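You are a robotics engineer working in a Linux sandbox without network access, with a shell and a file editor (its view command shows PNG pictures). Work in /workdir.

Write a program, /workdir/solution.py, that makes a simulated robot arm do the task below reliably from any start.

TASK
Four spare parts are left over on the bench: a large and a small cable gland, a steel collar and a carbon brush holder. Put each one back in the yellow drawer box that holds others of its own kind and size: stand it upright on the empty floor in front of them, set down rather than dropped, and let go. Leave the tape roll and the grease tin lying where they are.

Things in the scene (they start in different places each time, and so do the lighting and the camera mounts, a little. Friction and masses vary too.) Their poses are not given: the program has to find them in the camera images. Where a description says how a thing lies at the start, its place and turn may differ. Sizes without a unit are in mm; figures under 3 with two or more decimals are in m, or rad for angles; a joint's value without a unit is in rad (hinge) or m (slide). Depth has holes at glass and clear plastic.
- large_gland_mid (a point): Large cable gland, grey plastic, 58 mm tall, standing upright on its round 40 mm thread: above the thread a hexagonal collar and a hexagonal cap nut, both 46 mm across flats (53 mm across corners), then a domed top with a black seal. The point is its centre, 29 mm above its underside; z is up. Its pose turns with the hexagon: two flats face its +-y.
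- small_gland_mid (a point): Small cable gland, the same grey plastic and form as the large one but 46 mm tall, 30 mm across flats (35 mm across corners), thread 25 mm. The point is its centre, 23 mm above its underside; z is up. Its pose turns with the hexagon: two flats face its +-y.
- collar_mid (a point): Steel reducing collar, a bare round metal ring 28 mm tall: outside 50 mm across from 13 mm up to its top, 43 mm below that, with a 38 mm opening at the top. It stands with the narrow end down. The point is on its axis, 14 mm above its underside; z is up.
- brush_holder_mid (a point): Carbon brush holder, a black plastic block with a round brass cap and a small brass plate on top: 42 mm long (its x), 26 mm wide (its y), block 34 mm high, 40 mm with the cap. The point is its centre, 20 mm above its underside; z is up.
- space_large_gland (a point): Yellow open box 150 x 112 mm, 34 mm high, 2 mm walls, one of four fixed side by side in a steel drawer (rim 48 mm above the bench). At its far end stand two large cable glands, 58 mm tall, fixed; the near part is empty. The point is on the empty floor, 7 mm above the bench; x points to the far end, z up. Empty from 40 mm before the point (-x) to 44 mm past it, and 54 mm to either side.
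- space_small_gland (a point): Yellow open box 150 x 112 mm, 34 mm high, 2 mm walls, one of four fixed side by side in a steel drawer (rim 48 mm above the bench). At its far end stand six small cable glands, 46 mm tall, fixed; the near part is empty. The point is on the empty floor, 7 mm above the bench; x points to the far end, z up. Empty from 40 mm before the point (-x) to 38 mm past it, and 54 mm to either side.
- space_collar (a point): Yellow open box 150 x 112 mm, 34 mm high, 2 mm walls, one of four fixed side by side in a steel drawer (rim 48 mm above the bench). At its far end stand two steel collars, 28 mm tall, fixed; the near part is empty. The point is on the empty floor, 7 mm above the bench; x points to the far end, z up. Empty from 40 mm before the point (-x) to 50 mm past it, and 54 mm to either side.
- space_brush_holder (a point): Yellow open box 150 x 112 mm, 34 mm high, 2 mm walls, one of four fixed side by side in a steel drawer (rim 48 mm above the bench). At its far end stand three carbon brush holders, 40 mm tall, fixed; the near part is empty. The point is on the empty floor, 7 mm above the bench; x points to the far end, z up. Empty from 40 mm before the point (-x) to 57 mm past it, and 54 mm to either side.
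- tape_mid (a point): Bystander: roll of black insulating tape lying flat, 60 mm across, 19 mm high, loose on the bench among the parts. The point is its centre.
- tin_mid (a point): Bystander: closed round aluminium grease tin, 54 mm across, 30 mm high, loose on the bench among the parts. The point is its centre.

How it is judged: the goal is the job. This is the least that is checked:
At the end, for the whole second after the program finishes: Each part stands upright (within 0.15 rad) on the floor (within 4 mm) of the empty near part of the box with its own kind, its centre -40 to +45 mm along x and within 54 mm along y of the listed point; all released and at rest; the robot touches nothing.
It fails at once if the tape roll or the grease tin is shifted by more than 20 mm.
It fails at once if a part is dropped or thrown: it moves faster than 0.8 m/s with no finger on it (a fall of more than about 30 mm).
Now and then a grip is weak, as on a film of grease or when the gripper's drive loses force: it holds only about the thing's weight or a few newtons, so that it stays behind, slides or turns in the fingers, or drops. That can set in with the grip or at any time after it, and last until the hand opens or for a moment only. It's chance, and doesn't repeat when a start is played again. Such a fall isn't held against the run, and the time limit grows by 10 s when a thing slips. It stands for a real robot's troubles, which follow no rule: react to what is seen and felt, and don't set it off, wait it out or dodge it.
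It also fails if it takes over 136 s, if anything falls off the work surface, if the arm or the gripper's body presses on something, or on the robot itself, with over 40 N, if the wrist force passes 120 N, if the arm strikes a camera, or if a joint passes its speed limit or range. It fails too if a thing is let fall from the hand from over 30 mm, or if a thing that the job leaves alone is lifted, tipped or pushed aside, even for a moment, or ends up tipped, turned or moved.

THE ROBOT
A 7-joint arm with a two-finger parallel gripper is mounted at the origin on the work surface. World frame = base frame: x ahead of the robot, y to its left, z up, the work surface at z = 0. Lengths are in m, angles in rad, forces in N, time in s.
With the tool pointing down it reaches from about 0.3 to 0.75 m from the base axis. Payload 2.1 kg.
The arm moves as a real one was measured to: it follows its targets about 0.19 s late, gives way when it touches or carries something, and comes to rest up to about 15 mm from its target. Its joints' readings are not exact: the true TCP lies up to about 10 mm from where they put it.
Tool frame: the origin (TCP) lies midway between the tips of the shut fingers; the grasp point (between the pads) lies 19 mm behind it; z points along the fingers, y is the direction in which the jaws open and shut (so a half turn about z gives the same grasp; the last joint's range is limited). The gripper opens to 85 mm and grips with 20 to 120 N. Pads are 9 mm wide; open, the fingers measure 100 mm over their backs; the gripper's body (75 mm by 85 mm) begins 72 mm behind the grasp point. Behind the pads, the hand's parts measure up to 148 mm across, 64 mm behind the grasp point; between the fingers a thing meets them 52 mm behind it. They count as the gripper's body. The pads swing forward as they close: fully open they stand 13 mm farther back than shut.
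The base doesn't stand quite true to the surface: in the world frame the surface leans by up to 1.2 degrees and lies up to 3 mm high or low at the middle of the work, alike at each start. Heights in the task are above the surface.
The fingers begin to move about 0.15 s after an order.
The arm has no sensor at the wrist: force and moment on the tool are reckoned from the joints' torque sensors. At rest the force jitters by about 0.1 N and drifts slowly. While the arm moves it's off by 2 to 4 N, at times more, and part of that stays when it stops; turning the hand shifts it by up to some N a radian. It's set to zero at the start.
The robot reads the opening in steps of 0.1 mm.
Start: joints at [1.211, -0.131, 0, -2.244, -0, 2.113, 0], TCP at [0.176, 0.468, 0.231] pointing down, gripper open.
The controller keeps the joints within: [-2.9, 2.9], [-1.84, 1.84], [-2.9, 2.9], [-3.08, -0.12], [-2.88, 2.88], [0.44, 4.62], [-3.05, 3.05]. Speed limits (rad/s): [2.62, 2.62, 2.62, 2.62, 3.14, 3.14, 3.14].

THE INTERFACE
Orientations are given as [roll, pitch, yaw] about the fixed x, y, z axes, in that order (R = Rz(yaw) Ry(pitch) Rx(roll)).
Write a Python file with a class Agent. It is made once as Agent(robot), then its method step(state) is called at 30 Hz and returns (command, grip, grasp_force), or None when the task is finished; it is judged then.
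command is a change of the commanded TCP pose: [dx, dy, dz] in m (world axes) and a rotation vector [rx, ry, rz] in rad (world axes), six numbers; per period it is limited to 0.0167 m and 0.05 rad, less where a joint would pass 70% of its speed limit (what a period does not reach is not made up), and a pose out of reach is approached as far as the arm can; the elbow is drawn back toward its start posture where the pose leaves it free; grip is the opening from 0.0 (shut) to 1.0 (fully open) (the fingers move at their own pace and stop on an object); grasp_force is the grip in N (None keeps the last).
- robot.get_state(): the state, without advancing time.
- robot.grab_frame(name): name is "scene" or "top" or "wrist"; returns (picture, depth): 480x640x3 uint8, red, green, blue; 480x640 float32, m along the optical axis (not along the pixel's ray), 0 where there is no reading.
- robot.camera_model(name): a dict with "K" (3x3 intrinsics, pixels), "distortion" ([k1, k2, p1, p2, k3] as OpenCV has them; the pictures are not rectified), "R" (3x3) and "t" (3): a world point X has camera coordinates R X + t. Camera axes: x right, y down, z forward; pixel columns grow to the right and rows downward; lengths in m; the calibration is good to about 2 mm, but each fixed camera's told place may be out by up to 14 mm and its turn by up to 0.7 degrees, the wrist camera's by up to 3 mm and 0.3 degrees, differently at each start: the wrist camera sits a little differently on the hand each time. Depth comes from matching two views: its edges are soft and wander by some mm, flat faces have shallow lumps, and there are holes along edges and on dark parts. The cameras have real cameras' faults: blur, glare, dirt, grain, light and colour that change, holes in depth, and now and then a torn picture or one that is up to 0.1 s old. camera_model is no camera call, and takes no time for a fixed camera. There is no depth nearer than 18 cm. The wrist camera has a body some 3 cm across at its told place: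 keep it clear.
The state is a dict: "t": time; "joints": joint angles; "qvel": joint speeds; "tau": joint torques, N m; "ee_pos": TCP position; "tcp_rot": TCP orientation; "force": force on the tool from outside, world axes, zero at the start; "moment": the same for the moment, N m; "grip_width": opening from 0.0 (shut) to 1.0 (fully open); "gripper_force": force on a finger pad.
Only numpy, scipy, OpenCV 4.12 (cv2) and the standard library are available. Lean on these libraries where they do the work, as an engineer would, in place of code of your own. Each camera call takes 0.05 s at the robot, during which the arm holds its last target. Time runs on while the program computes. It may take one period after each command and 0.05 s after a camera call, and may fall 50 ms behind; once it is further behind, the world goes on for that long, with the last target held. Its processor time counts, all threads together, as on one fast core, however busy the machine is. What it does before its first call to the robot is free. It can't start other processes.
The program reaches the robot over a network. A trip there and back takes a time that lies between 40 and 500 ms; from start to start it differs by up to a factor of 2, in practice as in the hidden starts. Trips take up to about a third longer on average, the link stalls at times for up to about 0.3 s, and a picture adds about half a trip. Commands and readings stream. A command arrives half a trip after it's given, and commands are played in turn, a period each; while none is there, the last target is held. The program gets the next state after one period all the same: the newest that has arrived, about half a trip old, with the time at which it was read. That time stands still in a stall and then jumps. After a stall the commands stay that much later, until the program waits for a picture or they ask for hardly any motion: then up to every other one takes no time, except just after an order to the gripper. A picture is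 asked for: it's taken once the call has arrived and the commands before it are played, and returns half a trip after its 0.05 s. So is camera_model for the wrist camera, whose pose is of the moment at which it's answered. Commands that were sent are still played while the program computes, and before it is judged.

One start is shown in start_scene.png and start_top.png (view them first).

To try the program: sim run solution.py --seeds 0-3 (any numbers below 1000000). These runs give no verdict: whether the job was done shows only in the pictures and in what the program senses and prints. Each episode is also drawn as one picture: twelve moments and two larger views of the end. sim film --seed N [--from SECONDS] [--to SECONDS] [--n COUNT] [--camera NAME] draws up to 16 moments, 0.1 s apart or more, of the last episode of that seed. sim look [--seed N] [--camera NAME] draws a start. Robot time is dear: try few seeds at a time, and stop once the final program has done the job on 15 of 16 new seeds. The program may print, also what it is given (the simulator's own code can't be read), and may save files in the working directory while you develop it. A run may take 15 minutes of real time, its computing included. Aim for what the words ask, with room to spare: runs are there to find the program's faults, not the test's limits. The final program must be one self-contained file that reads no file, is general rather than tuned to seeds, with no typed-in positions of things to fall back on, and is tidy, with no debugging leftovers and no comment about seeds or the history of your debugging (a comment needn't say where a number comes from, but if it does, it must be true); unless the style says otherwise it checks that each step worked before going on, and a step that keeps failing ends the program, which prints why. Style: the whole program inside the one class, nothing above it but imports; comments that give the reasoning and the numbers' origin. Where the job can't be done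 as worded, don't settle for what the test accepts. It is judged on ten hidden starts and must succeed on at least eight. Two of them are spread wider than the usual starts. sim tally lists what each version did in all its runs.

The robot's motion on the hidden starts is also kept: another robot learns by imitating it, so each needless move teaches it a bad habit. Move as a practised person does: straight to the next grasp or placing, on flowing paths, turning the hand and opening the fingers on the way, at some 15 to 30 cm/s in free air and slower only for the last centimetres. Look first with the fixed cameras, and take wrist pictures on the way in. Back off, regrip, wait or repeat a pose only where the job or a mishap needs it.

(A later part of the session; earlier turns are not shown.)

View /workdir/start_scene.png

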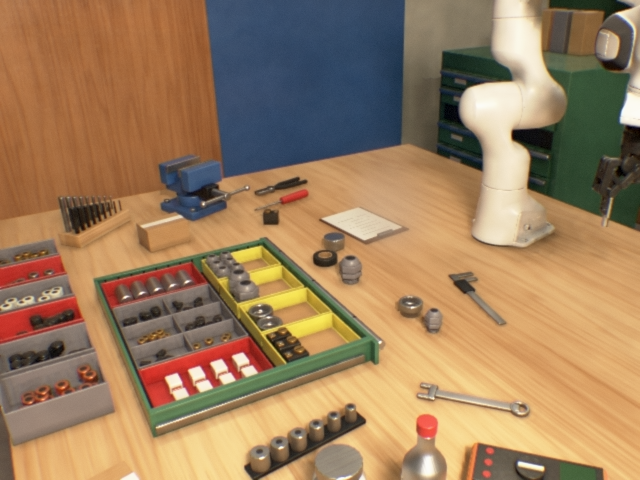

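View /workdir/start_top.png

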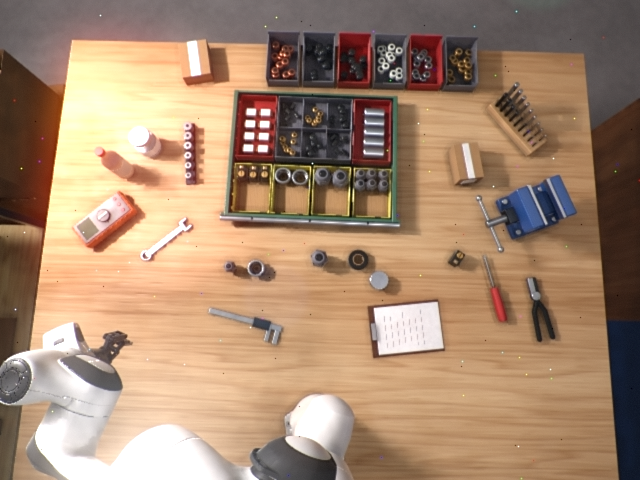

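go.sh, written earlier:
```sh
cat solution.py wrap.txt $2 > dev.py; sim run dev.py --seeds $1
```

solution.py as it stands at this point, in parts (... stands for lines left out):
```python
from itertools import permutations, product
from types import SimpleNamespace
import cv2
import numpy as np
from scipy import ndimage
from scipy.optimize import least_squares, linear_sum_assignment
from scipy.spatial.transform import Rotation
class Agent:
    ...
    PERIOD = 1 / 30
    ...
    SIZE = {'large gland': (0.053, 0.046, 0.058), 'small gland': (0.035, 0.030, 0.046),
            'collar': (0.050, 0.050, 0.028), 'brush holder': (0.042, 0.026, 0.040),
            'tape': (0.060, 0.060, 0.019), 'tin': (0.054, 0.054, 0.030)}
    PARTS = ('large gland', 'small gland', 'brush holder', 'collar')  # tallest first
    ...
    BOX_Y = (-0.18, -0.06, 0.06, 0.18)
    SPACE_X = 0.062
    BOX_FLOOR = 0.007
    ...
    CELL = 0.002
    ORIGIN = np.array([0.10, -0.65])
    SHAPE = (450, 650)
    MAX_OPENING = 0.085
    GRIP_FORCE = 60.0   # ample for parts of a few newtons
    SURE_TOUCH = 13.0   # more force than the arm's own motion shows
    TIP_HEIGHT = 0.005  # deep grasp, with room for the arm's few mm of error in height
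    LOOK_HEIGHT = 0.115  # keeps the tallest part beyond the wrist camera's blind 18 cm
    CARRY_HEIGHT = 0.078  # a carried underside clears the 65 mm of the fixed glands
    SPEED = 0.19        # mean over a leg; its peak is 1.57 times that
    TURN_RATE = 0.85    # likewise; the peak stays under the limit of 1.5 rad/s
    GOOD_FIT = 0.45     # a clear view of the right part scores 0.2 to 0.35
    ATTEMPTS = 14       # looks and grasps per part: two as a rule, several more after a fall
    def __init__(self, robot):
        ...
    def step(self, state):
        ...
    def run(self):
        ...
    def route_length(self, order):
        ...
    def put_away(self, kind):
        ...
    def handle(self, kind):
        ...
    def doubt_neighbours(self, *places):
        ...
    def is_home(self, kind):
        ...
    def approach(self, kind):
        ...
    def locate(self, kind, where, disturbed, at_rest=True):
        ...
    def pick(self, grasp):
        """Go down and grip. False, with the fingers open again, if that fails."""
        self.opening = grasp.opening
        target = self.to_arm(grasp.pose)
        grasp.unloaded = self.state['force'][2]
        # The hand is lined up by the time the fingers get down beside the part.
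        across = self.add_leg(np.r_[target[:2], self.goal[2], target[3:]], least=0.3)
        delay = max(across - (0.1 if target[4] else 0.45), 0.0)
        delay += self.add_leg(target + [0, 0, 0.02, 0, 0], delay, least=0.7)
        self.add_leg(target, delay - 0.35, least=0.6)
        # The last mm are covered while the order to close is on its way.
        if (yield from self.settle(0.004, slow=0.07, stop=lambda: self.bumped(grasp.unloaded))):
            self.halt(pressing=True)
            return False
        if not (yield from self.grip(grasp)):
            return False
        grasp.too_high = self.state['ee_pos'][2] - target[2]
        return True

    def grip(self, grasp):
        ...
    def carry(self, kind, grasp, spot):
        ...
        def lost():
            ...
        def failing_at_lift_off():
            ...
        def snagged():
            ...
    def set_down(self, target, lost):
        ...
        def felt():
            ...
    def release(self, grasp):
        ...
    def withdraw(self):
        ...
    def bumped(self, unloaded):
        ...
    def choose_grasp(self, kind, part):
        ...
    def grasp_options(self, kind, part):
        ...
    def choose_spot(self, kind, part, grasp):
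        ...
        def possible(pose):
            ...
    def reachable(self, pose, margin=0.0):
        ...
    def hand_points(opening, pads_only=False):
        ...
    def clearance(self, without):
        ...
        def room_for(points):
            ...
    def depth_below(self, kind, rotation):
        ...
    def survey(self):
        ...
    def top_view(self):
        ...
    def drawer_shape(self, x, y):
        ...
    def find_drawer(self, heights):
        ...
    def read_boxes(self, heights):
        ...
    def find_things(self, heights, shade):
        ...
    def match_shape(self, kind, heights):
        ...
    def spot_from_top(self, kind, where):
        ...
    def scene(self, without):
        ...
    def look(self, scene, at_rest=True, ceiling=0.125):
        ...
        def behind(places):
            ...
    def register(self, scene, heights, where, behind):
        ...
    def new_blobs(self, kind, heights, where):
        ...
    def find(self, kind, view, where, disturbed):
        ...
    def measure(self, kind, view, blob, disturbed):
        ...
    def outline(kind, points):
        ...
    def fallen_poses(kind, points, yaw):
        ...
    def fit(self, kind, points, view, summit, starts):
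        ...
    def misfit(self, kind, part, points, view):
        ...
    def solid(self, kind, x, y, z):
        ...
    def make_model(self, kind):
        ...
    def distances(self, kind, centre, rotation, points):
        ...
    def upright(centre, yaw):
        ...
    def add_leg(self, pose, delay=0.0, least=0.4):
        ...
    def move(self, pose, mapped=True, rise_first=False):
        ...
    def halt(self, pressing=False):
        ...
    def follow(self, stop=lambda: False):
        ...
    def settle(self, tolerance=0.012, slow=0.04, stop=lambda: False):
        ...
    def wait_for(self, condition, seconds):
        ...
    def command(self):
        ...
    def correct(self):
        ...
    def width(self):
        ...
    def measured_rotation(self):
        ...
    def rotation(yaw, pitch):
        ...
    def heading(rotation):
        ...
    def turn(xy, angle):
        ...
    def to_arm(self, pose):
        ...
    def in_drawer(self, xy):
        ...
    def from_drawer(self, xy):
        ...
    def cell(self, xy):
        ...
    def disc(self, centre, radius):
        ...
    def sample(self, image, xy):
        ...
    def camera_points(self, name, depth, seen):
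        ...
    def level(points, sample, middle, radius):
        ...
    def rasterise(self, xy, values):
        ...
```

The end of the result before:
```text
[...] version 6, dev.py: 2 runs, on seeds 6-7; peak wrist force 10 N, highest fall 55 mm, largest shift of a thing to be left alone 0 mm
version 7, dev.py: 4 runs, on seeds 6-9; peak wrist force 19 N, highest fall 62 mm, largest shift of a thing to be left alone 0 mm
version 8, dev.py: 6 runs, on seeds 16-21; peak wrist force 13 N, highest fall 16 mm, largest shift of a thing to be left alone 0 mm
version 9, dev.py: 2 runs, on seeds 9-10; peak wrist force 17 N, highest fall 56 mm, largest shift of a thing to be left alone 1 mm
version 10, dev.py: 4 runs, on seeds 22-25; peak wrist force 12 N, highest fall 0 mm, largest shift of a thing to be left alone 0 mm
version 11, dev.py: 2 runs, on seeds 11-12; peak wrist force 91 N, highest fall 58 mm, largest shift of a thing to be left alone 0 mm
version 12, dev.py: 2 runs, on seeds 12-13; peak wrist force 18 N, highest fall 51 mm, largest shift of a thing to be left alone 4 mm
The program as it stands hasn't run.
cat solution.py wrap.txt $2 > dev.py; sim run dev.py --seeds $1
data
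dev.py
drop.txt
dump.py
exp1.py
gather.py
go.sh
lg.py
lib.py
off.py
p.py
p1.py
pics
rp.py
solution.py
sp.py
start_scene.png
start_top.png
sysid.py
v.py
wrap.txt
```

```bash
cd /workdir && sed -n 312,703p solution.py
```

```text
        """Straight up, to where the wrist camera has depth."""
        self.touching = False
        height = self.to_arm([*(self.goal[:2] - self.shift), self.LOOK_HEIGHT, 0, 0])[2]
        self.add_leg(np.r_[self.goal[:2], height, self.goal[3:]], least=0.1)
        yield from self.follow()

    def bumped(self, unloaded):
        """Whether the hand has come down on something since it read this upward force."""
        return self.state['force'][2] - unloaded > self.SURE_TOUCH

    # ----------------------------------------------------------------- planning

    def choose_grasp(self, kind, part):
        """Of the grasps the shape allows, a roomy one that needs little turning.

        The hand cannot lie flat on the bench, so a fallen part is taken with the hand
        leaning 45 degrees one way and stood up with it leaning the other way. Where
        there is no room to lean, the part is first moved into the open as it lies.
        """
        room_for = self.clearance(kind)
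        bottom = part.centre[2] - self.depth_below(kind, part.rotation)
        options = []
        for yaw, width, pitch, swing in self.grasp_options(kind, part):
            hand = self.rotation(yaw, pitch)
            # The pads' line goes through the part's centre, as deep as the floor allows.
            # A part that fell into a tight place may also be taken less deep, or off centre.
            deep = min((part.centre[2] - bottom - self.TIP_HEIGHT) / np.cos(pitch), 0.024)
            offsets = [(0, 0, deep)]
            if part.tilt:
                offsets = [(aside, 0, depth) for depth in (min(deep, 0.016), 0.007)
                           for aside in ((0,) if swing else (0, -0.007, 0.007))]
            elif part.disturbed and kind != 'collar':
                offsets += [(0, 0, 0.003), (0, 0, -0.007)]
            for offset, margin in product(offsets, (0.024, 0.016, 0.010, 0.006)):
                pose = np.r_[part.centre + hand.apply(offset), yaw, pitch]
                opening = min(width + margin, self.MAX_OPENING)
                room = room_for(pose[:3] + hand.apply(self.hand_points(opening))).min()
                # Nothing else may get between a pad and the part as the jaws close.
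                pads = self.hand_points(width + 0.004, pads_only=True)
                room = min(room, room_for(pose[:3] + hand.apply(pads)).min() + 0.002)
                turning = abs(yaw - self.goal[3]) + abs(yaw - self.drawer[2])
                # 8 mm of room is twice the usual error; beyond that, other things count.
                score = 3 * min(room, 0.008, margin / 2) + min(room, margin / 2) / 2
                score += 0.1 * (offset[2] - width) - 0.4 * abs(offset[0]) - 0.003 * turning
                if swing and min(room, margin / 2) > 0.006:
                    score += 0.05
                if self.reachable(pose):
                    options.append(SimpleNamespace(
                        pose=pose, width=width, opening=opening, room=room, swing=swing,
                        above=pose[2] - bottom, offset=offset, score=score))
        if not options:
            raise RuntimeError(f'the {kind} is out of reach')
        return max(options, key=lambda option: option.score)

    def grasp_options(self, kind, part):
        """Yields yaw, width between the jaws, pitch, and the pitch to add while carrying."""
        length, width, height = self.SIZE[kind]
        up, heading = part.rotation.apply([0, 0, 1]), self.heading(part.rotation)
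        lying = 0.3 < part.tilt < np.pi - 0.3
        if lying:
            # Jaws square to its axis can right it; jaws on its ends can only move it.
            jaws = np.cross(up, [0, 0, 1]) / np.sin(part.tilt)
            across = np.ptp(part.rotation.apply(self.models[kind].surface) @ jaws)
            heading, widths = np.arctan2(up[1], up[0]), [across, height] * 2
        else:
            widths = {'brush holder': [width, length] * 2, 'collar': [width] * 24}.get(
                kind, [width] * 6)
        for k, span in enumerate(widths):
            yaw = (heading + 2 * np.pi * k / len(widths) + np.pi) % (2 * np.pi) - np.pi
            if abs(yaw) > 1.95:  # keeps the last joint in range all over the bench
                continue
            yield yaw, span, 0.0, 0.0
            if part.tilt and not (lying and k % 2):
                # A part on its head is first turned onto its side.
                angle = part.tilt if part.tilt < 1.8 else part.tilt - np.pi / 2
                toward = np.copysign(1, up[:2] @ [np.cos(yaw), np.sin(yaw)])
                for sign in (toward,) if lying else (1, -1):
                    yield yaw, span, sign * angle / 2, -sign * angle

    def choose_spot(self, kind, part, grasp):
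        """The hand's pose for setting a fallen part down at the nearest open place."""
        def possible(pose):
            points = pose[:3] + self.rotation(*pose[3:]).apply(self.hand_points(0.075))
            return self.reachable(pose, margin=0.1) and room_for(points).min() > 0.012

        room_for = self.clearance(kind)
        pitch = grasp.pose[4] + grasp.swing
        in_hand = self.rotation(*grasp.pose[3:]).inv() * part.rotation
        height = self.depth_below(kind, self.rotation(0, pitch) * in_hand)
        spots = self.grid[::12, ::12].reshape(-1, 2)
        spots = spots[(np.abs(np.hypot(*spots.T) - 0.49) < 0.09) & (np.abs(spots[:, 1]) < 0.35)]
        crowding = np.maximum(0.065 - room_for(np.c_[spots, np.zeros(len(spots))]), 0)
        cost = np.hypot(*(spots - part.centre[:2]).T) + 20 * crowding
        yaws = sorted(np.r_[grasp.pose[3], np.linspace(-1.8, 1.8, 13)],
                      key=lambda yaw: abs(yaw - grasp.pose[3]))
        for spot, yaw in product(spots[np.argsort(cost)[:60]], yaws):
            hand, centre = self.rotation(yaw, pitch), np.r_[spot, height]
            poses = [np.r_[centre + hand.apply(grasp.offset), yaw, pitch]]
            up = (hand * in_hand).apply([0, 0, 1])
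            if abs(up[2]) < 0.7:  # still on its side: the leaning grasp must be possible next
                poses.append(np.r_[centre - 0.01 * up, np.arctan2(up[1], up[0]), np.pi / 4])
            if all(map(possible, poses)):
                return poses[0]
        raise RuntimeError(f'there is no open place to stand the {kind} up')

    def reachable(self, pose, margin=0.0):
        """The task's reach of about 0.3 to 0.75 m, applied to the wrist, 0.29 m up the tool.

        A tool that points far outward comes in line with the forearm, where the wrist
        has to spin round.
        """
        tool = self.rotation(*pose[3:]).apply([0, 0, 1])
        wrist = np.hypot(*(pose[:2] - 0.29 * tool[:2]))
        outward = tool[:2] @ pose[:2] / np.hypot(*pose[:2])
        inner, outer = 0.28 + margin / 4, (0.70 if pose[4] else 0.79) - margin / 5
        return outward < 0.3 - 2 * margin and inner < wrist < outer

    @staticmethod
    def hand_points(opening, pads_only=False):
        """Outline of fingers, linkage, body and camera in the tool frame, after the task."""
        gap, back = opening / 2, 0.013 * (opening / 0.085) ** 2
        # A section: how far behind the TCP, half its thickness, its inner and outer y.
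        sections = [(back + b, 0.005, gap, gap + 0.008) for b in (0, 0.01, 0.02, 0.03)]
        rest = [(back + 0.04, 0.012, gap, gap + 0.016), (0.065, 0.016, gap, gap + 0.028),
                (0.083, 0.018, 0.025, 0.074), (0.091, 0.038, 0.01, 0.043),
                (0.13, 0.038, 0.01, 0.043), (0.18, 0.05, 0.01, 0.05)]
        camera = [(-0.09, y, -0.16) for y in (-0.02, 0.0, 0.02)]
        if not pads_only:
            sections += rest
        points = [(x, side * y, -behind) for behind, half, inner, outer in sections
                  for x in (-half, half) for side in (-1, 1)
                  for y in (inner, (inner + outer) / 2, outer)]
        return np.array(points if pads_only else points + camera)

    def clearance(self, without):
        """A function that gives points' distances from all that stands on the bench."""
        scene, closer = self.scene(without), self.parts[without].surroundings
        if closer is not None:
            # The wrist's view is the sharper one, but it misses thin walls seen edge on.
            scene = cv2.medianBlur(np.where(np.isfinite(closer), closer, scene), 3)
            scene = np.maximum(scene, self.walls)
        levels = np.array([0.009, 0.015, 0.022, 0.03, 0.04, 0.05, 0.06, 0.07, 0.085, 0.1, 0.13])
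        tops = np.r_[levels[1:], 0.2]
        gaps = np.array([cv2.distanceTransform(np.uint8(scene < level), cv2.DIST_L2, 5)
                         - cv2.distanceTransform(np.uint8(scene >= level), cv2.DIST_L2, 5)
                         for level in levels])
        gaps = (gaps - np.sign(gaps) / 2) * self.CELL  # from cell edges; negative inside

        def room_for(points):
            i, j = np.clip(self.cell(points[:, :2]), 0, np.array(self.SHAPE) - 1).T
            return np.maximum(gaps[:, i, j], points[:, 2] - tops[:, None]).min(axis=0)
        return room_for

    def depth_below(self, kind, rotation):
        """How far the part reaches below its centre."""
        return -rotation.apply(self.models[kind].surface)[:, 2].min()

    # ------------------------------------------------------- the top camera's map

    def survey(self):
        """Map the bench and find the drawer, each part's box and each loose thing."""
        for _ in range(3):
            heights, shade, self.bench = self.top_view()
            drawer_ok = self.find_drawer(heights)
            if drawer_ok and self.read_boxes(heights) and self.find_things(heights, shade):
                break
        else:
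            raise RuntimeError('the top camera does not show the drawer and all six things')
        # The ground is all that stays put. The top camera blurs thin walls and rings away,
        # so the drawer's front is drawn in from its known shape, and whatever stands
        # behind that counts as at least wall high.
        self.ground = cv2.medianBlur(heights, 5)
        for kind in self.PARTS:
            self.ground[self.disc(self.parts[kind].centre, self.SIZE[kind][0] / 2 + 0.015)] = 0
        x, y = self.in_drawer(self.grid)
        front = (np.abs(x - 0.04) < 0.056) & (np.abs(y) < 0.28)
        rear = (x >= 0.096) & (x < 0.38) & (np.abs(y) < 0.252)
        self.walls = np.float32(self.drawer_shape(x, y) * (front | rear))
        self.ground[front] = 0
        self.ground[rear & (self.ground > 0.018) & (self.ground < 0.036)] = 0.036
        self.ground = np.where(front | rear, np.maximum(self.ground, self.walls), self.ground)

    def top_view(self):
        """Height map, brightness map and bench plane as the top camera has them."""
        picture, depth = self.robot.grab_frame('top')
        camera = self.cameras['top']
        seen = depth > 0
        points = (self.camera_points('top', depth, seen) - camera['t']) @ camera['R']
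        plane = self.level(points, points[::23], (0.5, 0.0), 0.55)
        low = points[:, 2] < 0.2  # not the hand, which starts at 0.23 m
        heights = self.rasterise(points[low, :2], points[low, 2])
        shade = self.rasterise(points[low, :2], picture.max(axis=2)[seen][low])
        return np.nan_to_num(heights), np.nan_to_num(shade), plane

    def drawer_shape(self, x, y):
        """Heights of the front bar, side rims, box walls and floors, as wrist depth has them."""
        y = np.abs(y)
        inside = (x > 0) & (y < 0.252)
        walls = (x < 0.023) | (np.abs((y + 0.06) % 0.12 - 0.06) < 0.007) & (x < 0.17)
        return np.select([(np.abs(x) < 0.011) & (y < 0.265), inside & (y > 0.24),
                          inside & walls, inside], [0.046, 0.048, 0.036, self.BOX_FLOOR], 0.0)

    def find_drawer(self, heights):
        """Match the drawer's front part at every place and turn, then refine the pose."""
        coarse = cv2.GaussianBlur(np.minimum(heights, 0.05), (0, 0), 1.5)[::3, ::3].copy()
        offsets = 3 * self.CELL * (np.moveaxis(np.indices((71, 101)), 0, -1) - [35, 50])
        best = (np.inf, None)
        for yaw in np.arange(-0.5, 0.51, 0.04):
            x, y = np.moveaxis(self.turn(offsets, -yaw), -1, 0)
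            mask = np.float32((np.abs(x - 0.03) < 0.065) & (np.abs(y) < 0.28))
            cost = cv2.matchTemplate(coarse, np.float32(self.drawer_shape(x, y)),
                                     cv2.TM_SQDIFF, mask=mask) / mask.sum()
            index = np.array(np.unravel_index(cost.argmin(), cost.shape))
            if cost.min() < best[0]:
                best = (cost.min(), np.r_[self.ORIGIN + 3 * self.CELL * (index + [35, 50]), yaw])
        x, y = np.meshgrid(np.arange(-0.03, 0.095, self.CELL),
                           np.arange(-0.28, 0.28, self.CELL), indexing='ij')
        expected = ndimage.gaussian_filter(self.drawer_shape(x, y), 2)[::2, ::2].ravel()
        local = np.c_[x[::2, ::2].ravel(), y[::2, ::2].ravel()]
        smooth = cv2.GaussianBlur(heights, (0, 0), 1.5)
        fit = least_squares(
            lambda p: self.sample(smooth, p[:2] + self.turn(local, p[2])) - expected,
            best[1], loss='soft_l1', f_scale=0.005, x_scale=[1, 1, 5], max_nfev=15)
        self.drawer = fit.x
        return np.abs(fit.fun).mean() < 0.008

    def read_boxes(self, heights):
        """The kinds differ in height by 6 mm or more, so the boxes are ranked by theirs."""
        local = np.mgrid[0.105:0.165:self.CELL, -0.046:0.046:self.CELL].reshape(2, -1).T
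        tops = [np.percentile(self.sample(heights, self.from_drawer(local + [0, y])), 80)
                for y in self.BOX_Y]
        order = np.argsort(tops)[::-1]
        self.spaces = {kind: self.from_drawer([self.SPACE_X, self.BOX_Y[box]])
                       for kind, box in zip(self.PARTS, order)}
        return np.diff(np.sort(tops)).min() > 0.002

    def find_things(self, heights, shade):
        """Match each thing's shape, with bare bench around it, and share out the places."""
        grid = self.grid[::2, ::2]
        x, y = self.in_drawer(grid)
        radius = np.hypot(grid[..., 0], grid[..., 1])
        in_drawer = (x > -0.02) & (np.abs(y) < 0.273)
        allowed = ~in_drawer & (radius > 0.28) & (radius < 0.78)
        loose = np.where(in_drawer, np.float32(0), cv2.GaussianBlur(heights, (0, 0), 0.7)[::2, ::2])
        matches = {kind: self.match_shape(kind, loose) for kind in self.SIZE}
        lowest = np.where(allowed, np.min([cost for cost, _ in matches.values()], axis=0), 9)
        sites = np.argwhere((lowest < 0.6) & (lowest == ndimage.minimum_filter(lowest, 11)))
        if len(sites) < len(self.SIZE):
            return False
        table = np.array([cost[tuple(sites.T)] for cost, _ in matches.values()])
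        # Tape and collar are alike in depth from this far, but the tape's ring is black.
        kinds = list(self.SIZE)
        circle = self.turn(np.array([0.022, 0.0]), np.linspace(0, 2 * np.pi, 24))
        for column, site in enumerate(grid[tuple(sites.T)]):
            ring, bench = (np.median(self.sample(shade, site + k * circle)) for k in (1, 2))
            table[kinds.index('tape'), column] += 0.8 * max(ring / max(bench, 1) - 0.3, 0)
        rows, columns = linear_sum_assignment(table)
        self.parts = {}
        for kind, site in zip(kinds, map(tuple, sites[columns])):
            if kind in self.PARTS:
                centre = np.r_[grid[site], self.SIZE[kind][2] / 2]
                self.parts[kind] = self.upright(centre, matches[kind][1][site])
        return table[rows, columns].max() < 0.8

    def match_shape(self, kind, heights):
        """At each 4 mm cell, the misfit of the upright thing and its best turn."""
        offsets = self.CELL * (np.moveaxis(np.indices((45, 45)), 0, -1) - 22)
        radius = np.linalg.norm(offsets[::2, ::2], axis=-1) - self.SIZE[kind][0] / 2
        mask = np.float32(radius < 0.014)
        energy = cv2.filter2D(heights ** 2, -1, mask)
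        turns = np.arange(12 if kind == 'brush holder' else 1) * np.pi / 12
        levels = np.arange(0.0005, 0.06, 0.001)
        costs = []
        for yaw in turns:
            x, y = np.moveaxis(self.turn(offsets, -yaw)[:, :, None], -1, 0)
            top = (self.solid(kind, x, y, levels) * levels).max(axis=2)
            top = cv2.GaussianBlur(np.float32(top), (0, 0), 1.9)[::2, ::2] * mask  # soft edges
            costs.append((energy - 2 * cv2.filter2D(heights, -1, top)) / (top ** 2).sum() + 1)
        # Outlines wander by several mm but heights hold, so the summit counts on its own.
        summit = cv2.dilate(heights, np.uint8(radius < 0))
        return (np.min(costs, axis=0) + np.abs(summit - top.max() - 0.002) / 0.04,
                turns[np.argmin(costs, axis=0)])

    def spot_from_top(self, kind, where):
        """Where the top camera shows something new, for a part that has rolled away."""
        blobs = self.new_blobs(kind, self.top_view()[0], where)
        if not blobs:
            raise RuntimeError(f'the {kind} is nowhere on the bench')
        return self.grid[max(blobs, key=np.count_nonzero)].mean(axis=0)

    def scene(self, without):
        """The ground with the other parts where they were last seen."""
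        heights = self.ground.copy()
        for kind, part in self.parts.items():
            if kind != without:
                length, _, height = self.SIZE[kind]
                heights[self.disc(part.centre, length / 2)] = part.centre[2] + height / 2
        return heights

    # ----------------------------------------------------------- the wrist camera

    def look(self, scene, at_rest=True, ceiling=0.125):
        """Take a wrist picture, tie the map to the arm by it, and return it in the map's frame."""
        _, depth = self.robot.grab_frame('wrist')
        self.state = self.robot.get_state()
        hand = self.measured_rotation().as_matrix()
        here = self.state['ee_pos'][:2]
        seen = (depth > 0.183) & (depth < 0.6)
        axes, eye = hand @ self.eye_rotation, self.state['ee_pos'] + hand @ self.eye_position
        points = eye + self.camera_points('wrist', depth, seen) @ axes.T
        # Soft edges leave points hanging in the air where depth is steep, and along the
        # fingers, which are too near to have any; the rest are firm.
        kernel = np.ones((3, 3), np.uint8)
        nearest = cv2.erode(np.where(depth > 0, depth, 9), kernel)
        by_hand = cv2.dilate(cv2.erode(np.uint8(depth == 0), kernel, iterations=4), kernel,
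                             iterations=7)
        firm = ((cv2.dilate(depth, kernel) - nearest < 0.035 * depth) & (by_hand == 0))[seen]
        sample = points[::23]
        x, y = self.in_drawer(sample[:, :2] - self.shift)
        bare = (x < -0.04) | (np.abs(y) > 0.29)  # the boxes' floors could pass for the bench
        plane = self.level(points, sample[bare], here, 0.3)
        if at_rest:  # a picture's age is unsure, and with it a rising camera's height
            self.bench[2] = (plane[:2] - self.bench[:2]) @ here + plane[2]
        firm &= points[:, 2] < ceiling

        def behind(places):
            """How far past these places of the map the camera sees; NaN where it is blind."""
            xy = places[..., :2] + self.shift
            z = places[..., 2:] + xy @ plane[:2, None] + plane[2]
            local = (np.concatenate([xy, z], axis=-1) - eye) @ axes
            pixel = np.rint(local @ self.cameras['wrist']['K'].T / local[..., 2:]).astype(int)
            return nearest[pixel[..., 1].clip(0, 479), pixel[..., 0].clip(0, 639)] - local[..., 2]

        nearest[nearest > 8] = np.nan
        heights = self.rasterise(points[firm, :2] - self.shift, points[firm, 2])
        heights = self.register(scene, heights, here - self.shift, behind)
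        points[:, :2] -= self.shift
        return SimpleNamespace(points=points, firm=firm, heights=heights, behind=behind)

    def register(self, scene, heights, where, behind):
        """Slide a wrist height map into place on the scene, and correct the shift by as much."""
        slack, half = 20, 90  # in cells: 40 mm of error, over a patch of 36 cm
        i, j = np.clip(self.cell(where), half + slack, np.array(self.SHAPE) - half - slack - 1)
        window = np.s_[i - half:i + half, j - half:j + half]
        patch = heights[window]
        # Bench seen under the drawer's bar must not count as bare where the hand hides the bar.
        hidden = np.isnan(behind(np.dstack([self.grid[window], np.full_like(patch, 0.05)])))
        patch[hidden & (patch < 0.025)] = np.nan
        patch = patch.clip(0.007, 0.06)  # under 7 mm, the top camera has only noise
        half += slack
        scene = scene[i - half:i + half, j - half:j + half].clip(0.007, 0.06)
        cost = cv2.matchTemplate(cv2.GaussianBlur(scene, (0, 0), 1), np.nan_to_num(patch),
                                 cv2.TM_SQDIFF, mask=np.float32(np.isfinite(patch)))
        # A small price per cell keeps the shift as it is when there is little in view.
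        cost += 0.004 * np.hypot(*(np.indices(cost.shape) - slack))
        step = np.array(np.unravel_index(cost.argmin(), cost.shape)) - slack
        if np.abs(step).max() == slack:  # no match within the slack
            return heights
        self.shift = self.shift - self.CELL * step
        return np.roll(heights, step, axis=(0, 1))

    def new_blobs(self, kind, heights, where):
        """Masks of what stands above the known scene, nearest first."""
        known = cv2.dilate(self.scene(kind), cv2.getStructuringElement(cv2.MORPH_ELLIPSE, (7, 7)))
        new = np.uint8(heights > known + 0.009)
        new = cv2.morphologyEx(new, cv2.MORPH_CLOSE, np.ones((3, 3), np.uint8))
        new = cv2.morphologyEx(new, cv2.MORPH_OPEN, np.ones((2, 2), np.uint8))
        _, labels, stats, centres = cv2.connectedComponentsWithStats(new)
        area = stats[:, cv2.CC_STAT_AREA] * self.CELL ** 2
        distance = np.hypot(*(self.ORIGIN + self.CELL * centres[:, ::-1] - where).T)
        return [labels == k for k in np.argsort(distance) if 0.0003 < area[k] < 0.005]

    def find(self, kind, view, where, disturbed):
        """The part in a wrist view: the nearest new thing that fits it well, else the best."""
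        best, limit = None, 0.8
        for blob in self.new_blobs(kind, view.heights, where)[:4]:
            misfit, part = self.measure(kind, view, blob, disturbed)
            if misfit < limit:
                best, limit = part, misfit
            if misfit < self.GOOD_FIT:
                break
        return best

    def measure(self, kind, view, blob, disturbed):
        """Misfit and pose of a blob taken as the part; if it may have fallen, in any pose."""
        x, y = (view.points[:, :2] - self.grid[blob].mean(axis=0)).T
        near = (np.abs(x) < 0.05) & (np.abs(y) < 0.05)
        points = view.points[near]
        i, j = np.clip(self.cell(points[:, :2]), 0, np.array(self.SHAPE) - 1).T
        raised = points[:, 2] > self.ground[i, j] + 0.009
        firm = points[raised & blob[i, j] & view.firm[near]]
        if len(firm) < 100:
```

```bash
cd /workdir && cp solution.py data/solution_v12.py && python3 - <<'E'
s=open('solution.py').read()
old="""        delay += self.add_leg(target + [0, 0, 0.02, 0, 0], delay, least=0.7)
        self.add_leg(target, delay - 0.35, least=0.6)
"""
new="""        if min(grasp.room, (grasp.opening - grasp.width) / 2) > 0.0055:
            delay += self.add_leg(target + [0, 0, 0.02, 0, 0], delay, least=0.7)
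            self.add_leg(target, delay - 0.35, least=0.6)
        else:
            # A brisk descent strays by more than a tight place allows: line up, then creep.
            self.add_leg(target + [0, 0, 0.05, 0, 0], delay, least=0.5)
            yield from self.settle(0.002, slow=0.02)
            self.add_leg(target, least=1.5)
"""
assert old in s
open('solution.py','w').write(s.replace(old,new))
E
sh go.sh 12-12 drop.txt 2>&1 | tail -60
```

```text
seed 12: ran (61.48 s, 2.19 s of it while the program computed)
  peaks (forces smoothed over 0.04 s; joint_speed as a share of its limit): {'wrist_N': 11.41, 'joint_speed': 0.58}
  printed:
    2.4  see large gland [402.6 346.1  29.4] tilt 0.00 mf [0.27] up [0. 0. 1.] shift [  6. -10.] inbox [-250.4  172.1]
    4.0  pick True yaw 0.31 pitch 0.00 open 70 room 126 w 50.5 F 64 err [1.3 0.5 0.7] [-4.   1.6 -1.7]
    4.0  RIG drop at 4.6
    The large gland is not in the hand.
    6.5  see large gland [517.6 445.8  26.6] tilt 1.58 mf [0.34] up [-0.3 -1.  -0. ] shift [  6. -14.] inbox [-141.2  278.1]
    8.0  see large gland [518.5 444.   26.4] tilt 1.57 mf [0.33] up [-0.2 -1.   0. ] shift [ 4. -8.] inbox [-140.1  276.3]
    9.9  pick True yaw -0.24 pitch 0.00 open 82 room 17 w 55.2 F 64 err [ 3.4 -1.5  4.3] [-2.2  0.3 -0.6]
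    12.5  down w 55.2 F 65 err [-5.1  0.2  1.7] [-3.6  0.5  8.8]
    The large gland had fallen and was set down anew.
    14.3  see large gland [455.1 332.9  26.1] tilt 1.56 mf [0.33] up [ 0.6 -0.8  0. ] shift [  4. -10.] inbox [-197.3  161.8]
    18.6  pick True yaw -0.98 pitch 0.78 open 76 room 32 w 48.4 F 62 err [0.8 2.6 3.9] [-1.4  0.3  0.4]
    22.5  down w 48.4 F 62 err [ 2.1 -1.2 -9.8] [-0.4 -1.7  2.1]
    The large gland had fallen and was set down anew.
    25.1  see large gland [472.  323.2  29.3] tilt 0.00 mf [0.27] up [0. 0. 1.] shift [  4. -10.] inbox [-179.8  153.1]
    27.1  pick True yaw -0.50 pitch 0.00 open 70 room 74 w 50.3 F 64 err [0.8 1.1 4.3] [-1.2  3.  -1.2]
    30.1  down w 50.3 F 65 err [-3.9  0.8 -0.2] [-5.3  1.5  9. ]
    31.3  see large gland [641.9 163.1  36.3] tilt 0.00 mf [0.28] up [0. 0. 1.] shift [  4. -12.] inbox [-1.3  2.7]
    33.2  see brush holder [421.8 112.1  20. ] tilt 0.00 mf [0.39] up [0. 0. 1.] shift [  6. -12.] inbox [-218.3   59.6]
    35.1  pick True yaw 0.67 pitch 0.00 open 50 room 18 w 23.3 F 61 err [0.9 0.5 2.8] [-2.8  1.3 -1. ]
    35.1  RIG drop at 36.5
    37.2  down w 8.0 F 0 err [ 6.2 -1.  65.4] [-1.8  1.3  0.8]
    The brush holder is not in the hand.
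    38.0  see brush holder [664.3  20.4  27. ] tilt 0.00 mf [0.3] up [0. 0. 1.] shift [  4. -14.] inbox [ 29.  -18.6]
    40.6  see small gland [ 404.6 -168.2   23.2] tilt 0.00 mf [0.27] up [0. 0. 1.] shift [  4. -16.] inbox [-219.8   18.7]
    42.5  pick True yaw 0.40 pitch 0.00 open 54 room 35 w 30.8 F 61 err [ 0.6 -1.2  5.8] [-3.3  1.1  0.4]
    42.5  RIG drop at 43.2
    The small gland is not in the hand.
    45.0  see small gland [ 487.2 -175.    23.4] tilt 0.00 mf [0.27] up [0. 0. 1.] shift [  4. -18.] inbox [-136.9   16.5]
    46.1  see small gland [ 487.1 -178.5   23.4] tilt 0.00 mf [0.26] up [0. 0. 1.] shift [  4. -14.] inbox [-136.9   13. ]
    49.3  pick True yaw -0.17 pitch 0.00 open 54 room 5 w 25.1 F 61 err [ 1.7 -1.2  2.8] [-1.   2.1  1. ]
    51.9  down w 25.1 F 66 err [-3.5  4.2 -0.4] [-4.2  4.1 20. ]
    52.9  see small gland [ 621.1 -196.8   30.3] tilt 0.00 mf [0.25] up [0. 0. 1.] shift [  6. -20.] inbox [-2.   2.2]
    54.2  see collar [ 492.3 -179.    13.8] tilt 0.00 mf [0.31] up [0. 0. 1.] shift [  4. -18.] inbox [-131.7 -107.2]
    56.1  pick True yaw -0.16 pitch 0.00 open 74 room 30 w 45.5 F 60 err [ 0.5 -2.7  4.4] [-1.2  3.  -0.8]
    58.8  down w 45.5 F 63 err [-6.8  0.6 -1.1] [-5.7  3.5 13.3]
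    59.8  see collar [627.9 -82.3  20.7] tilt 0.00 mf [0.26] up [0. 0. 1.] shift [  4. -16.] inbox [-1.6 -3.1]
    All four parts stand in their boxes.
    /workdir/data/r0cc9.pkl
seed 12 drawn, picture: /workdir/pics/film_47_12.png
1 run
```

```bash
cd /workdir && sim run solution.py --seeds 100-103
```

```text
seed 100: ran (36.08 s, 0.98 s of it while the program computed)
  peaks (forces smoothed over 0.04 s; joint_speed as a share of its limit): {'wrist_N': 10.36, 'joint_speed': 0.52}
  printed:
    All four parts stand in their boxes.
seed 101: ran (38.81 s, 0.9 s of it while the program computed)
  peaks (forces smoothed over 0.04 s; joint_speed as a share of its limit): {'wrist_N': 13.72, 'joint_speed': 0.41}
  printed:
    The collar is weakly gripped.
    All four parts stand in their boxes.
seed 102: ran (33.86 s, 0.88 s of it while the program computed)
  peaks (forces smoothed over 0.04 s; joint_speed as a share of its limit): {'wrist_N': 12.47, 'joint_speed': 0.4}
  printed:
    All four parts stand in their boxes.
seed 103: ran (33.99 s, 0.92 s of it while the program computed)
  peaks (forces smoothed over 0.04 s; joint_speed as a share of its limit): {'wrist_N': 12.35, 'joint_speed': 0.39}
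  printed:
    All four parts stand in their boxes.
seed 100 drawn, picture: /workdir/pics/film_51_100.png
seed 101 drawn, picture: /workdir/pics/film_51_101.png
seed 102 drawn, picture: /workdir/pics/film_51_102.png
seed 103 drawn, picture: /workdir/pics/film_51_103.png
4 run
```

View /workdir/pics/film_51_100.png

View /workdir/pics/film_51_101.png

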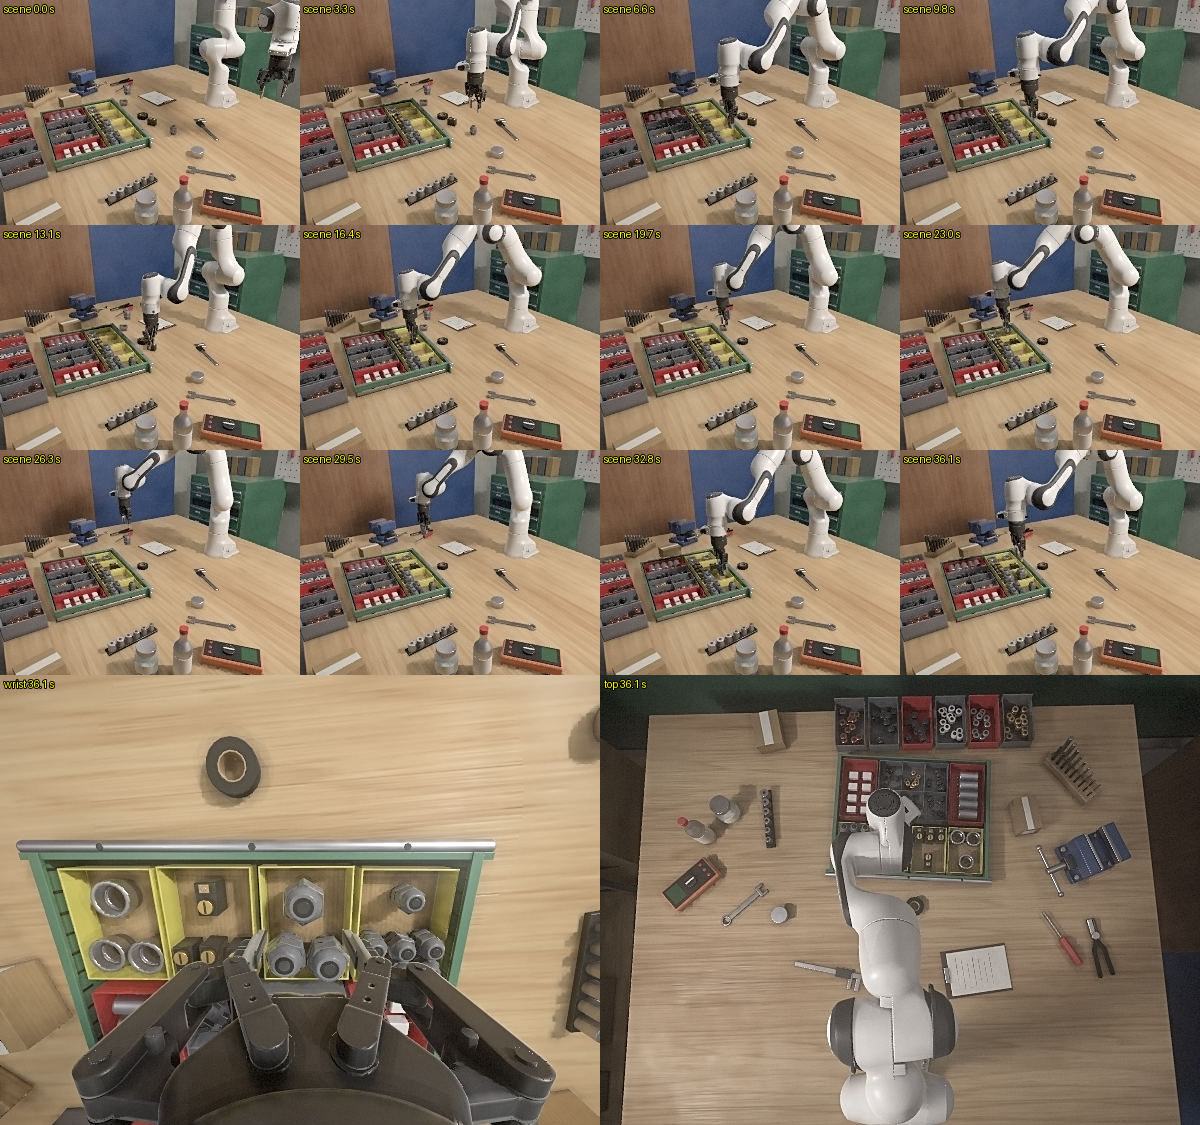

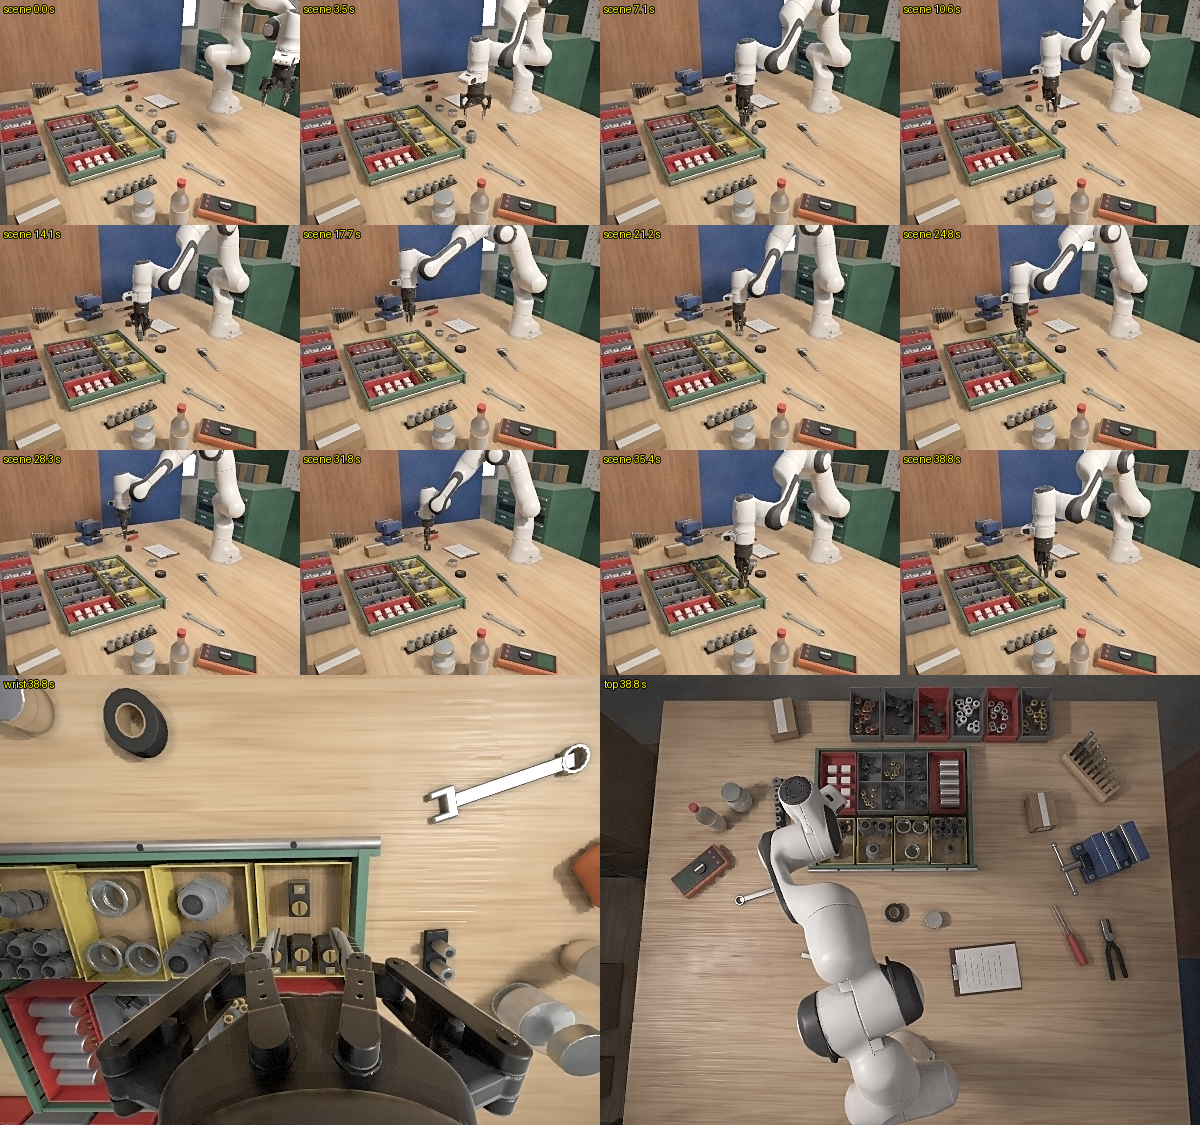

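```bash
cd /workdir && sim run solution.py --seeds 104-109
```

```text
seed 104: ran (20.02 s, 0.67 s of it while the program computed)
  peaks (forces smoothed over 0.04 s; joint_speed as a share of its limit): {'wrist_N': 11.31, 'joint_speed': 0.42}
  printed:
    Stopped: there is no room for the fingers around the brush holder
seed 105: ran (37.92 s, 0.87 s of it while the program computed)
  peaks (forces smoothed over 0.04 s; joint_speed as a share of its limit): {'wrist_N': 12.34, 'joint_speed': 0.41}
  printed:
    The brush holder is weakly gripped.
    All four parts stand in their boxes.
seed 106: ran (36.58 s, 0.97 s of it while the program computed)
  peaks (forces smoothed over 0.04 s; joint_speed as a share of its limit): {'wrist_N': 11.29, 'joint_speed': 0.39}
  printed:
    All four parts stand in their boxes.
seed 107: ran (36.68 s, 0.86 s of it while the program computed)
  peaks (forces smoothed over 0.04 s; joint_speed as a share of its limit): {'wrist_N': 13.42, 'joint_speed': 0.36}
  printed:
    All four parts stand in their boxes.
seed 108: ran (34.93 s, 1.16 s of it while the program computed)
  peaks (forces smoothed over 0.04 s; joint_speed as a share of its limit): {'wrist_N': 12.19, 'joint_speed': 0.45}
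  printed:
    All four parts stand in their boxes.
seed 109: ran (34.31 s, 0.92 s of it while the program computed)
  peaks (forces smoothed over 0.04 s; joint_speed as a share of its limit): {'wrist_N': 10.77, 'joint_speed': 0.4}
  printed:
    All four parts stand in their boxes.
seed 104 drawn, picture: /workdir/pics/film_57_104.png
seed 105 drawn, picture: /workdir/pics/film_57_105.png
seed 106 drawn, picture: /workdir/pics/film_57_106.png
seed 107 drawn, picture: /workdir/pics/film_57_107.png
seed 108 drawn, picture: /workdir/pics/film_57_108.png
seed 109 drawn, picture: /workdir/pics/film_57_109.png
6 run
```

View /workdir/pics/film_57_104.png

```bash
cd /workdir && cat wrap.txt; cat rp.py; cat off.py
```

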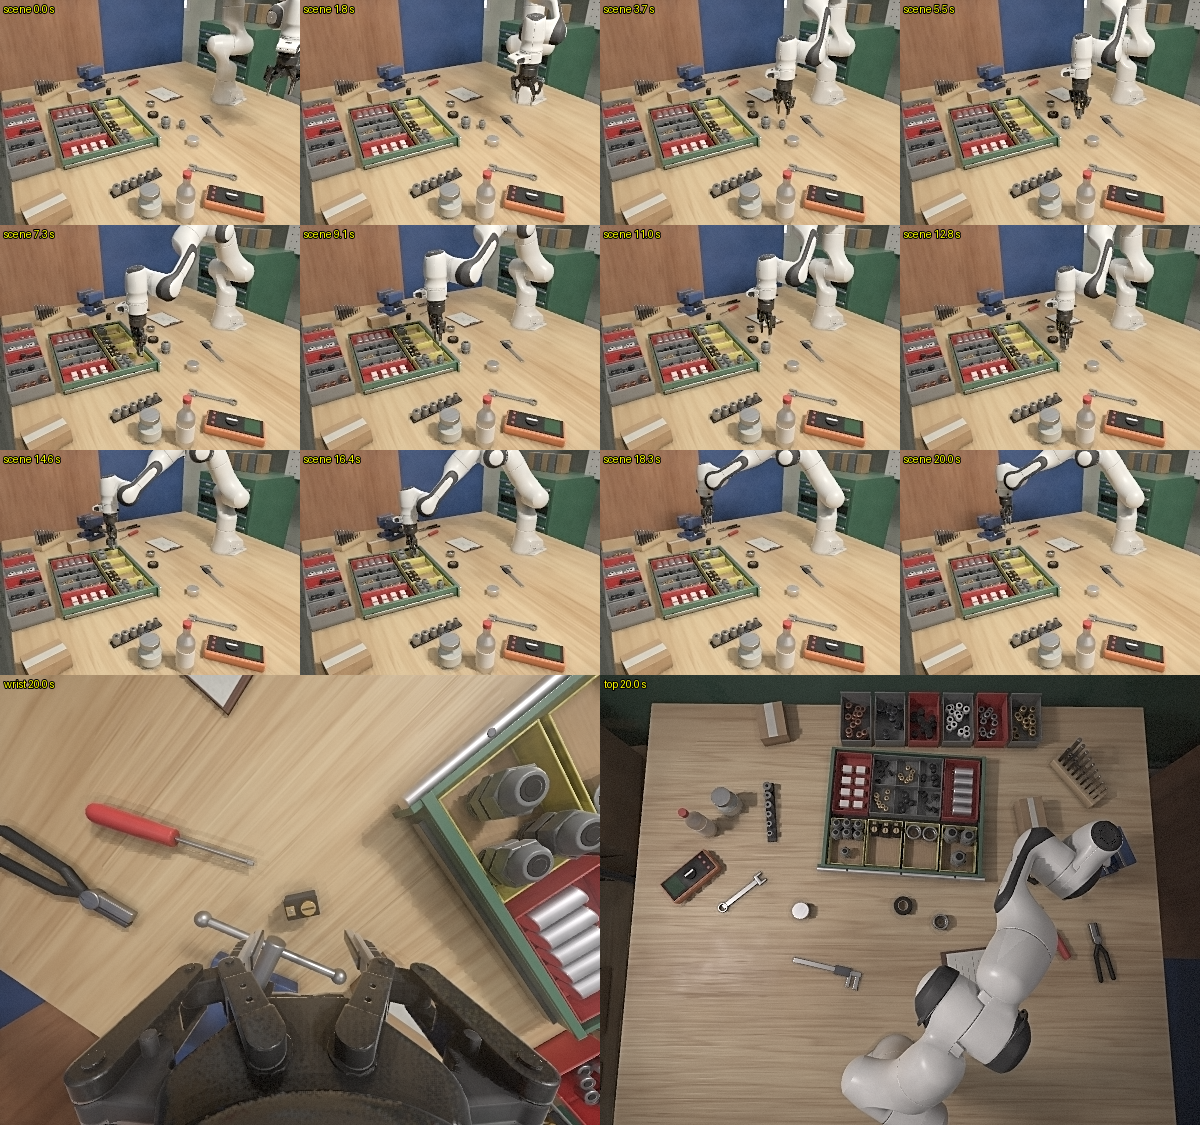

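```text

import pickle, os, time
Base=Agent
class Proxy:
    def __init__(s,r,a): s.r=r;s.a=a
    def get_state(s): return s.r.get_state()
    def camera_model(s,n): return s.r.camera_model(n)
    def grab_frame(s,n):
        f=s.r.grab_frame(n);s.a.frames.append((n,(f[0] if n=='top' else None,f[1]),s.r.get_state())) if len(s.a.frames)<36 else 0;return f
class Agent(Base):
    def __init__(s,r):
        s.frames=[];s.log=[];s.ev=[];super().__init__(Proxy(r,s));s.st0=s.state
        np.set_printoptions(precision=1,suppress=True,linewidth=200)
    def say(s,*a): print('%.1f'%s.state['t'],*a)
    def step(s,st):
        c=super().step(st);s.log.append((st,s.reference.copy(),s.bias.copy(),s.opening,s.touching))
        if c is None:
            n='/workdir/data/r%s.pkl'%os.urandom(2).hex();print(n)
            pickle.dump(dict(log=s.log,frames=s.frames,cams=s.cameras,st0=s.st0),open(n,'wb'))
        return c
    def measure(s,*a):
        r=super().measure(*a);s.mf.append(round(float(r[0]),2));return r
    def find(s,k,v,w,d):
        s.mf=[];p=super().find(k,v,w,d)
        if p is None: s.say(' NOT FOUND',k,s.mf)
        else: s.say(' see',k,p.centre*1e3,'tilt %.2f mf %s'%(p.tilt,s.mf),'up',p.rotation.apply([0,0,1]),'shift',s.shift*1e3,'inbox',s.turn(p.centre[:2]-s.spaces[k],-s.drawer[2])*1e3)
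        return p
    def pick(s,g):
        s.cur=g;r=yield from super().pick(g)
        s.say(' pick',r,'yaw %.2f pitch %.2f open %.0f room %.0f w %.1f F %.0f'%(g.pose[3],g.pose[4],g.opening*1e3,g.room*1e3,s.width()*1e3,s.state['gripper_force']),'err',(s.state['ee_pos']-s.to_arm(g.pose)[:3])*1e3,s.state['force'])
        return r
    def set_down(s,t,l):
        r=yield from super().set_down(t,l)
        s.say(' down','w %.1f F %.0f'%(s.width()*1e3,s.state['gripper_force']),'err',(s.state['ee_pos']-t[:3])*1e3,s.state['force']);return r
from off import *
S.linear_sum_assignment=lsa
def replay(n):
    e=pickle.load(open(f'data/{n}.pkl','rb'));d={'st':e['st0'],'top_m':e['cams']['top'],'wrist_m':e['cams']['wrist'],'top':e['frames'][0][1]}
    a=S.Agent(R(d));a.survey();return a,d,e
from lib import *
import time,sys,solution as S
from scipy.optimize import linear_sum_assignment as lsa
np.set_printoptions(precision=2,suppress=True,linewidth=200)
class R:
    def __init__(s,d): s.d=d
    def get_state(s): return s.d['st']
    def camera_model(s,n): return s.d[n+'_m']
    def grab_frame(s,n): return s.d[n]
def spy(t):
    r,c=lsa(t);alt=[]
    for i in range(6):
        u=t.copy();u[i,c[i]]=9;rr,cc=lsa(u);alt.append(u[rr,cc].sum()-t[r,c].sum())
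    print(' n',t.shape[1],'cost',t[r,c],'margin',np.array(alt));return r,c
S.linear_sum_assignment=spy
if __name__=='__main__':
  ims=[]
  for d in load():
    a=S.Agent(R(d));t=time.process_time();a.survey();t=time.process_time()-t
    h=a.top_view()[0]
    local = np.mgrid[0.105:0.165:.002, -0.046:0.046:.002].reshape(2, -1).T
    print('%.2fs'%t,a.drawer*[1e3,1e3,57.3],np.sort([np.percentile(a.sample(h,a.from_drawer(local+[0,y])),80) for y in a.BOX_Y])*1e3,[round(a.choose_grasp(k,a.parts[k]).room*1e3) for k in a.PARTS])
    im=d['top'][0][...,::-1].copy();m=d['top_m']
    for k in a.PARTS:
        for p in (a.parts[k].centre,np.r_[a.spaces[k],.007]):
            p=p+[0,0,a.bench@[*p[:2],1]];u=cv2.projectPoints(p[None],cv2.Rodrigues(m['R'])[0],m['t'],m['K'],m['distortion'])[0].ravel().astype(int)
            cv2.putText(im,k[0].upper(),(u[0]+6,u[1]+16),0,.45,(255,0,0),1);cv2.circle(im,tuple(u),2,(0,0,255),-1)
    ims.append(cv2.resize(im[140:320,160:500],None,fx=1.4,fy=1.4))
  cv2.imwrite('pics/z.png',np.vstack([np.hstack(ims[i:i+4]) for i in range(0,16,4)]))
```

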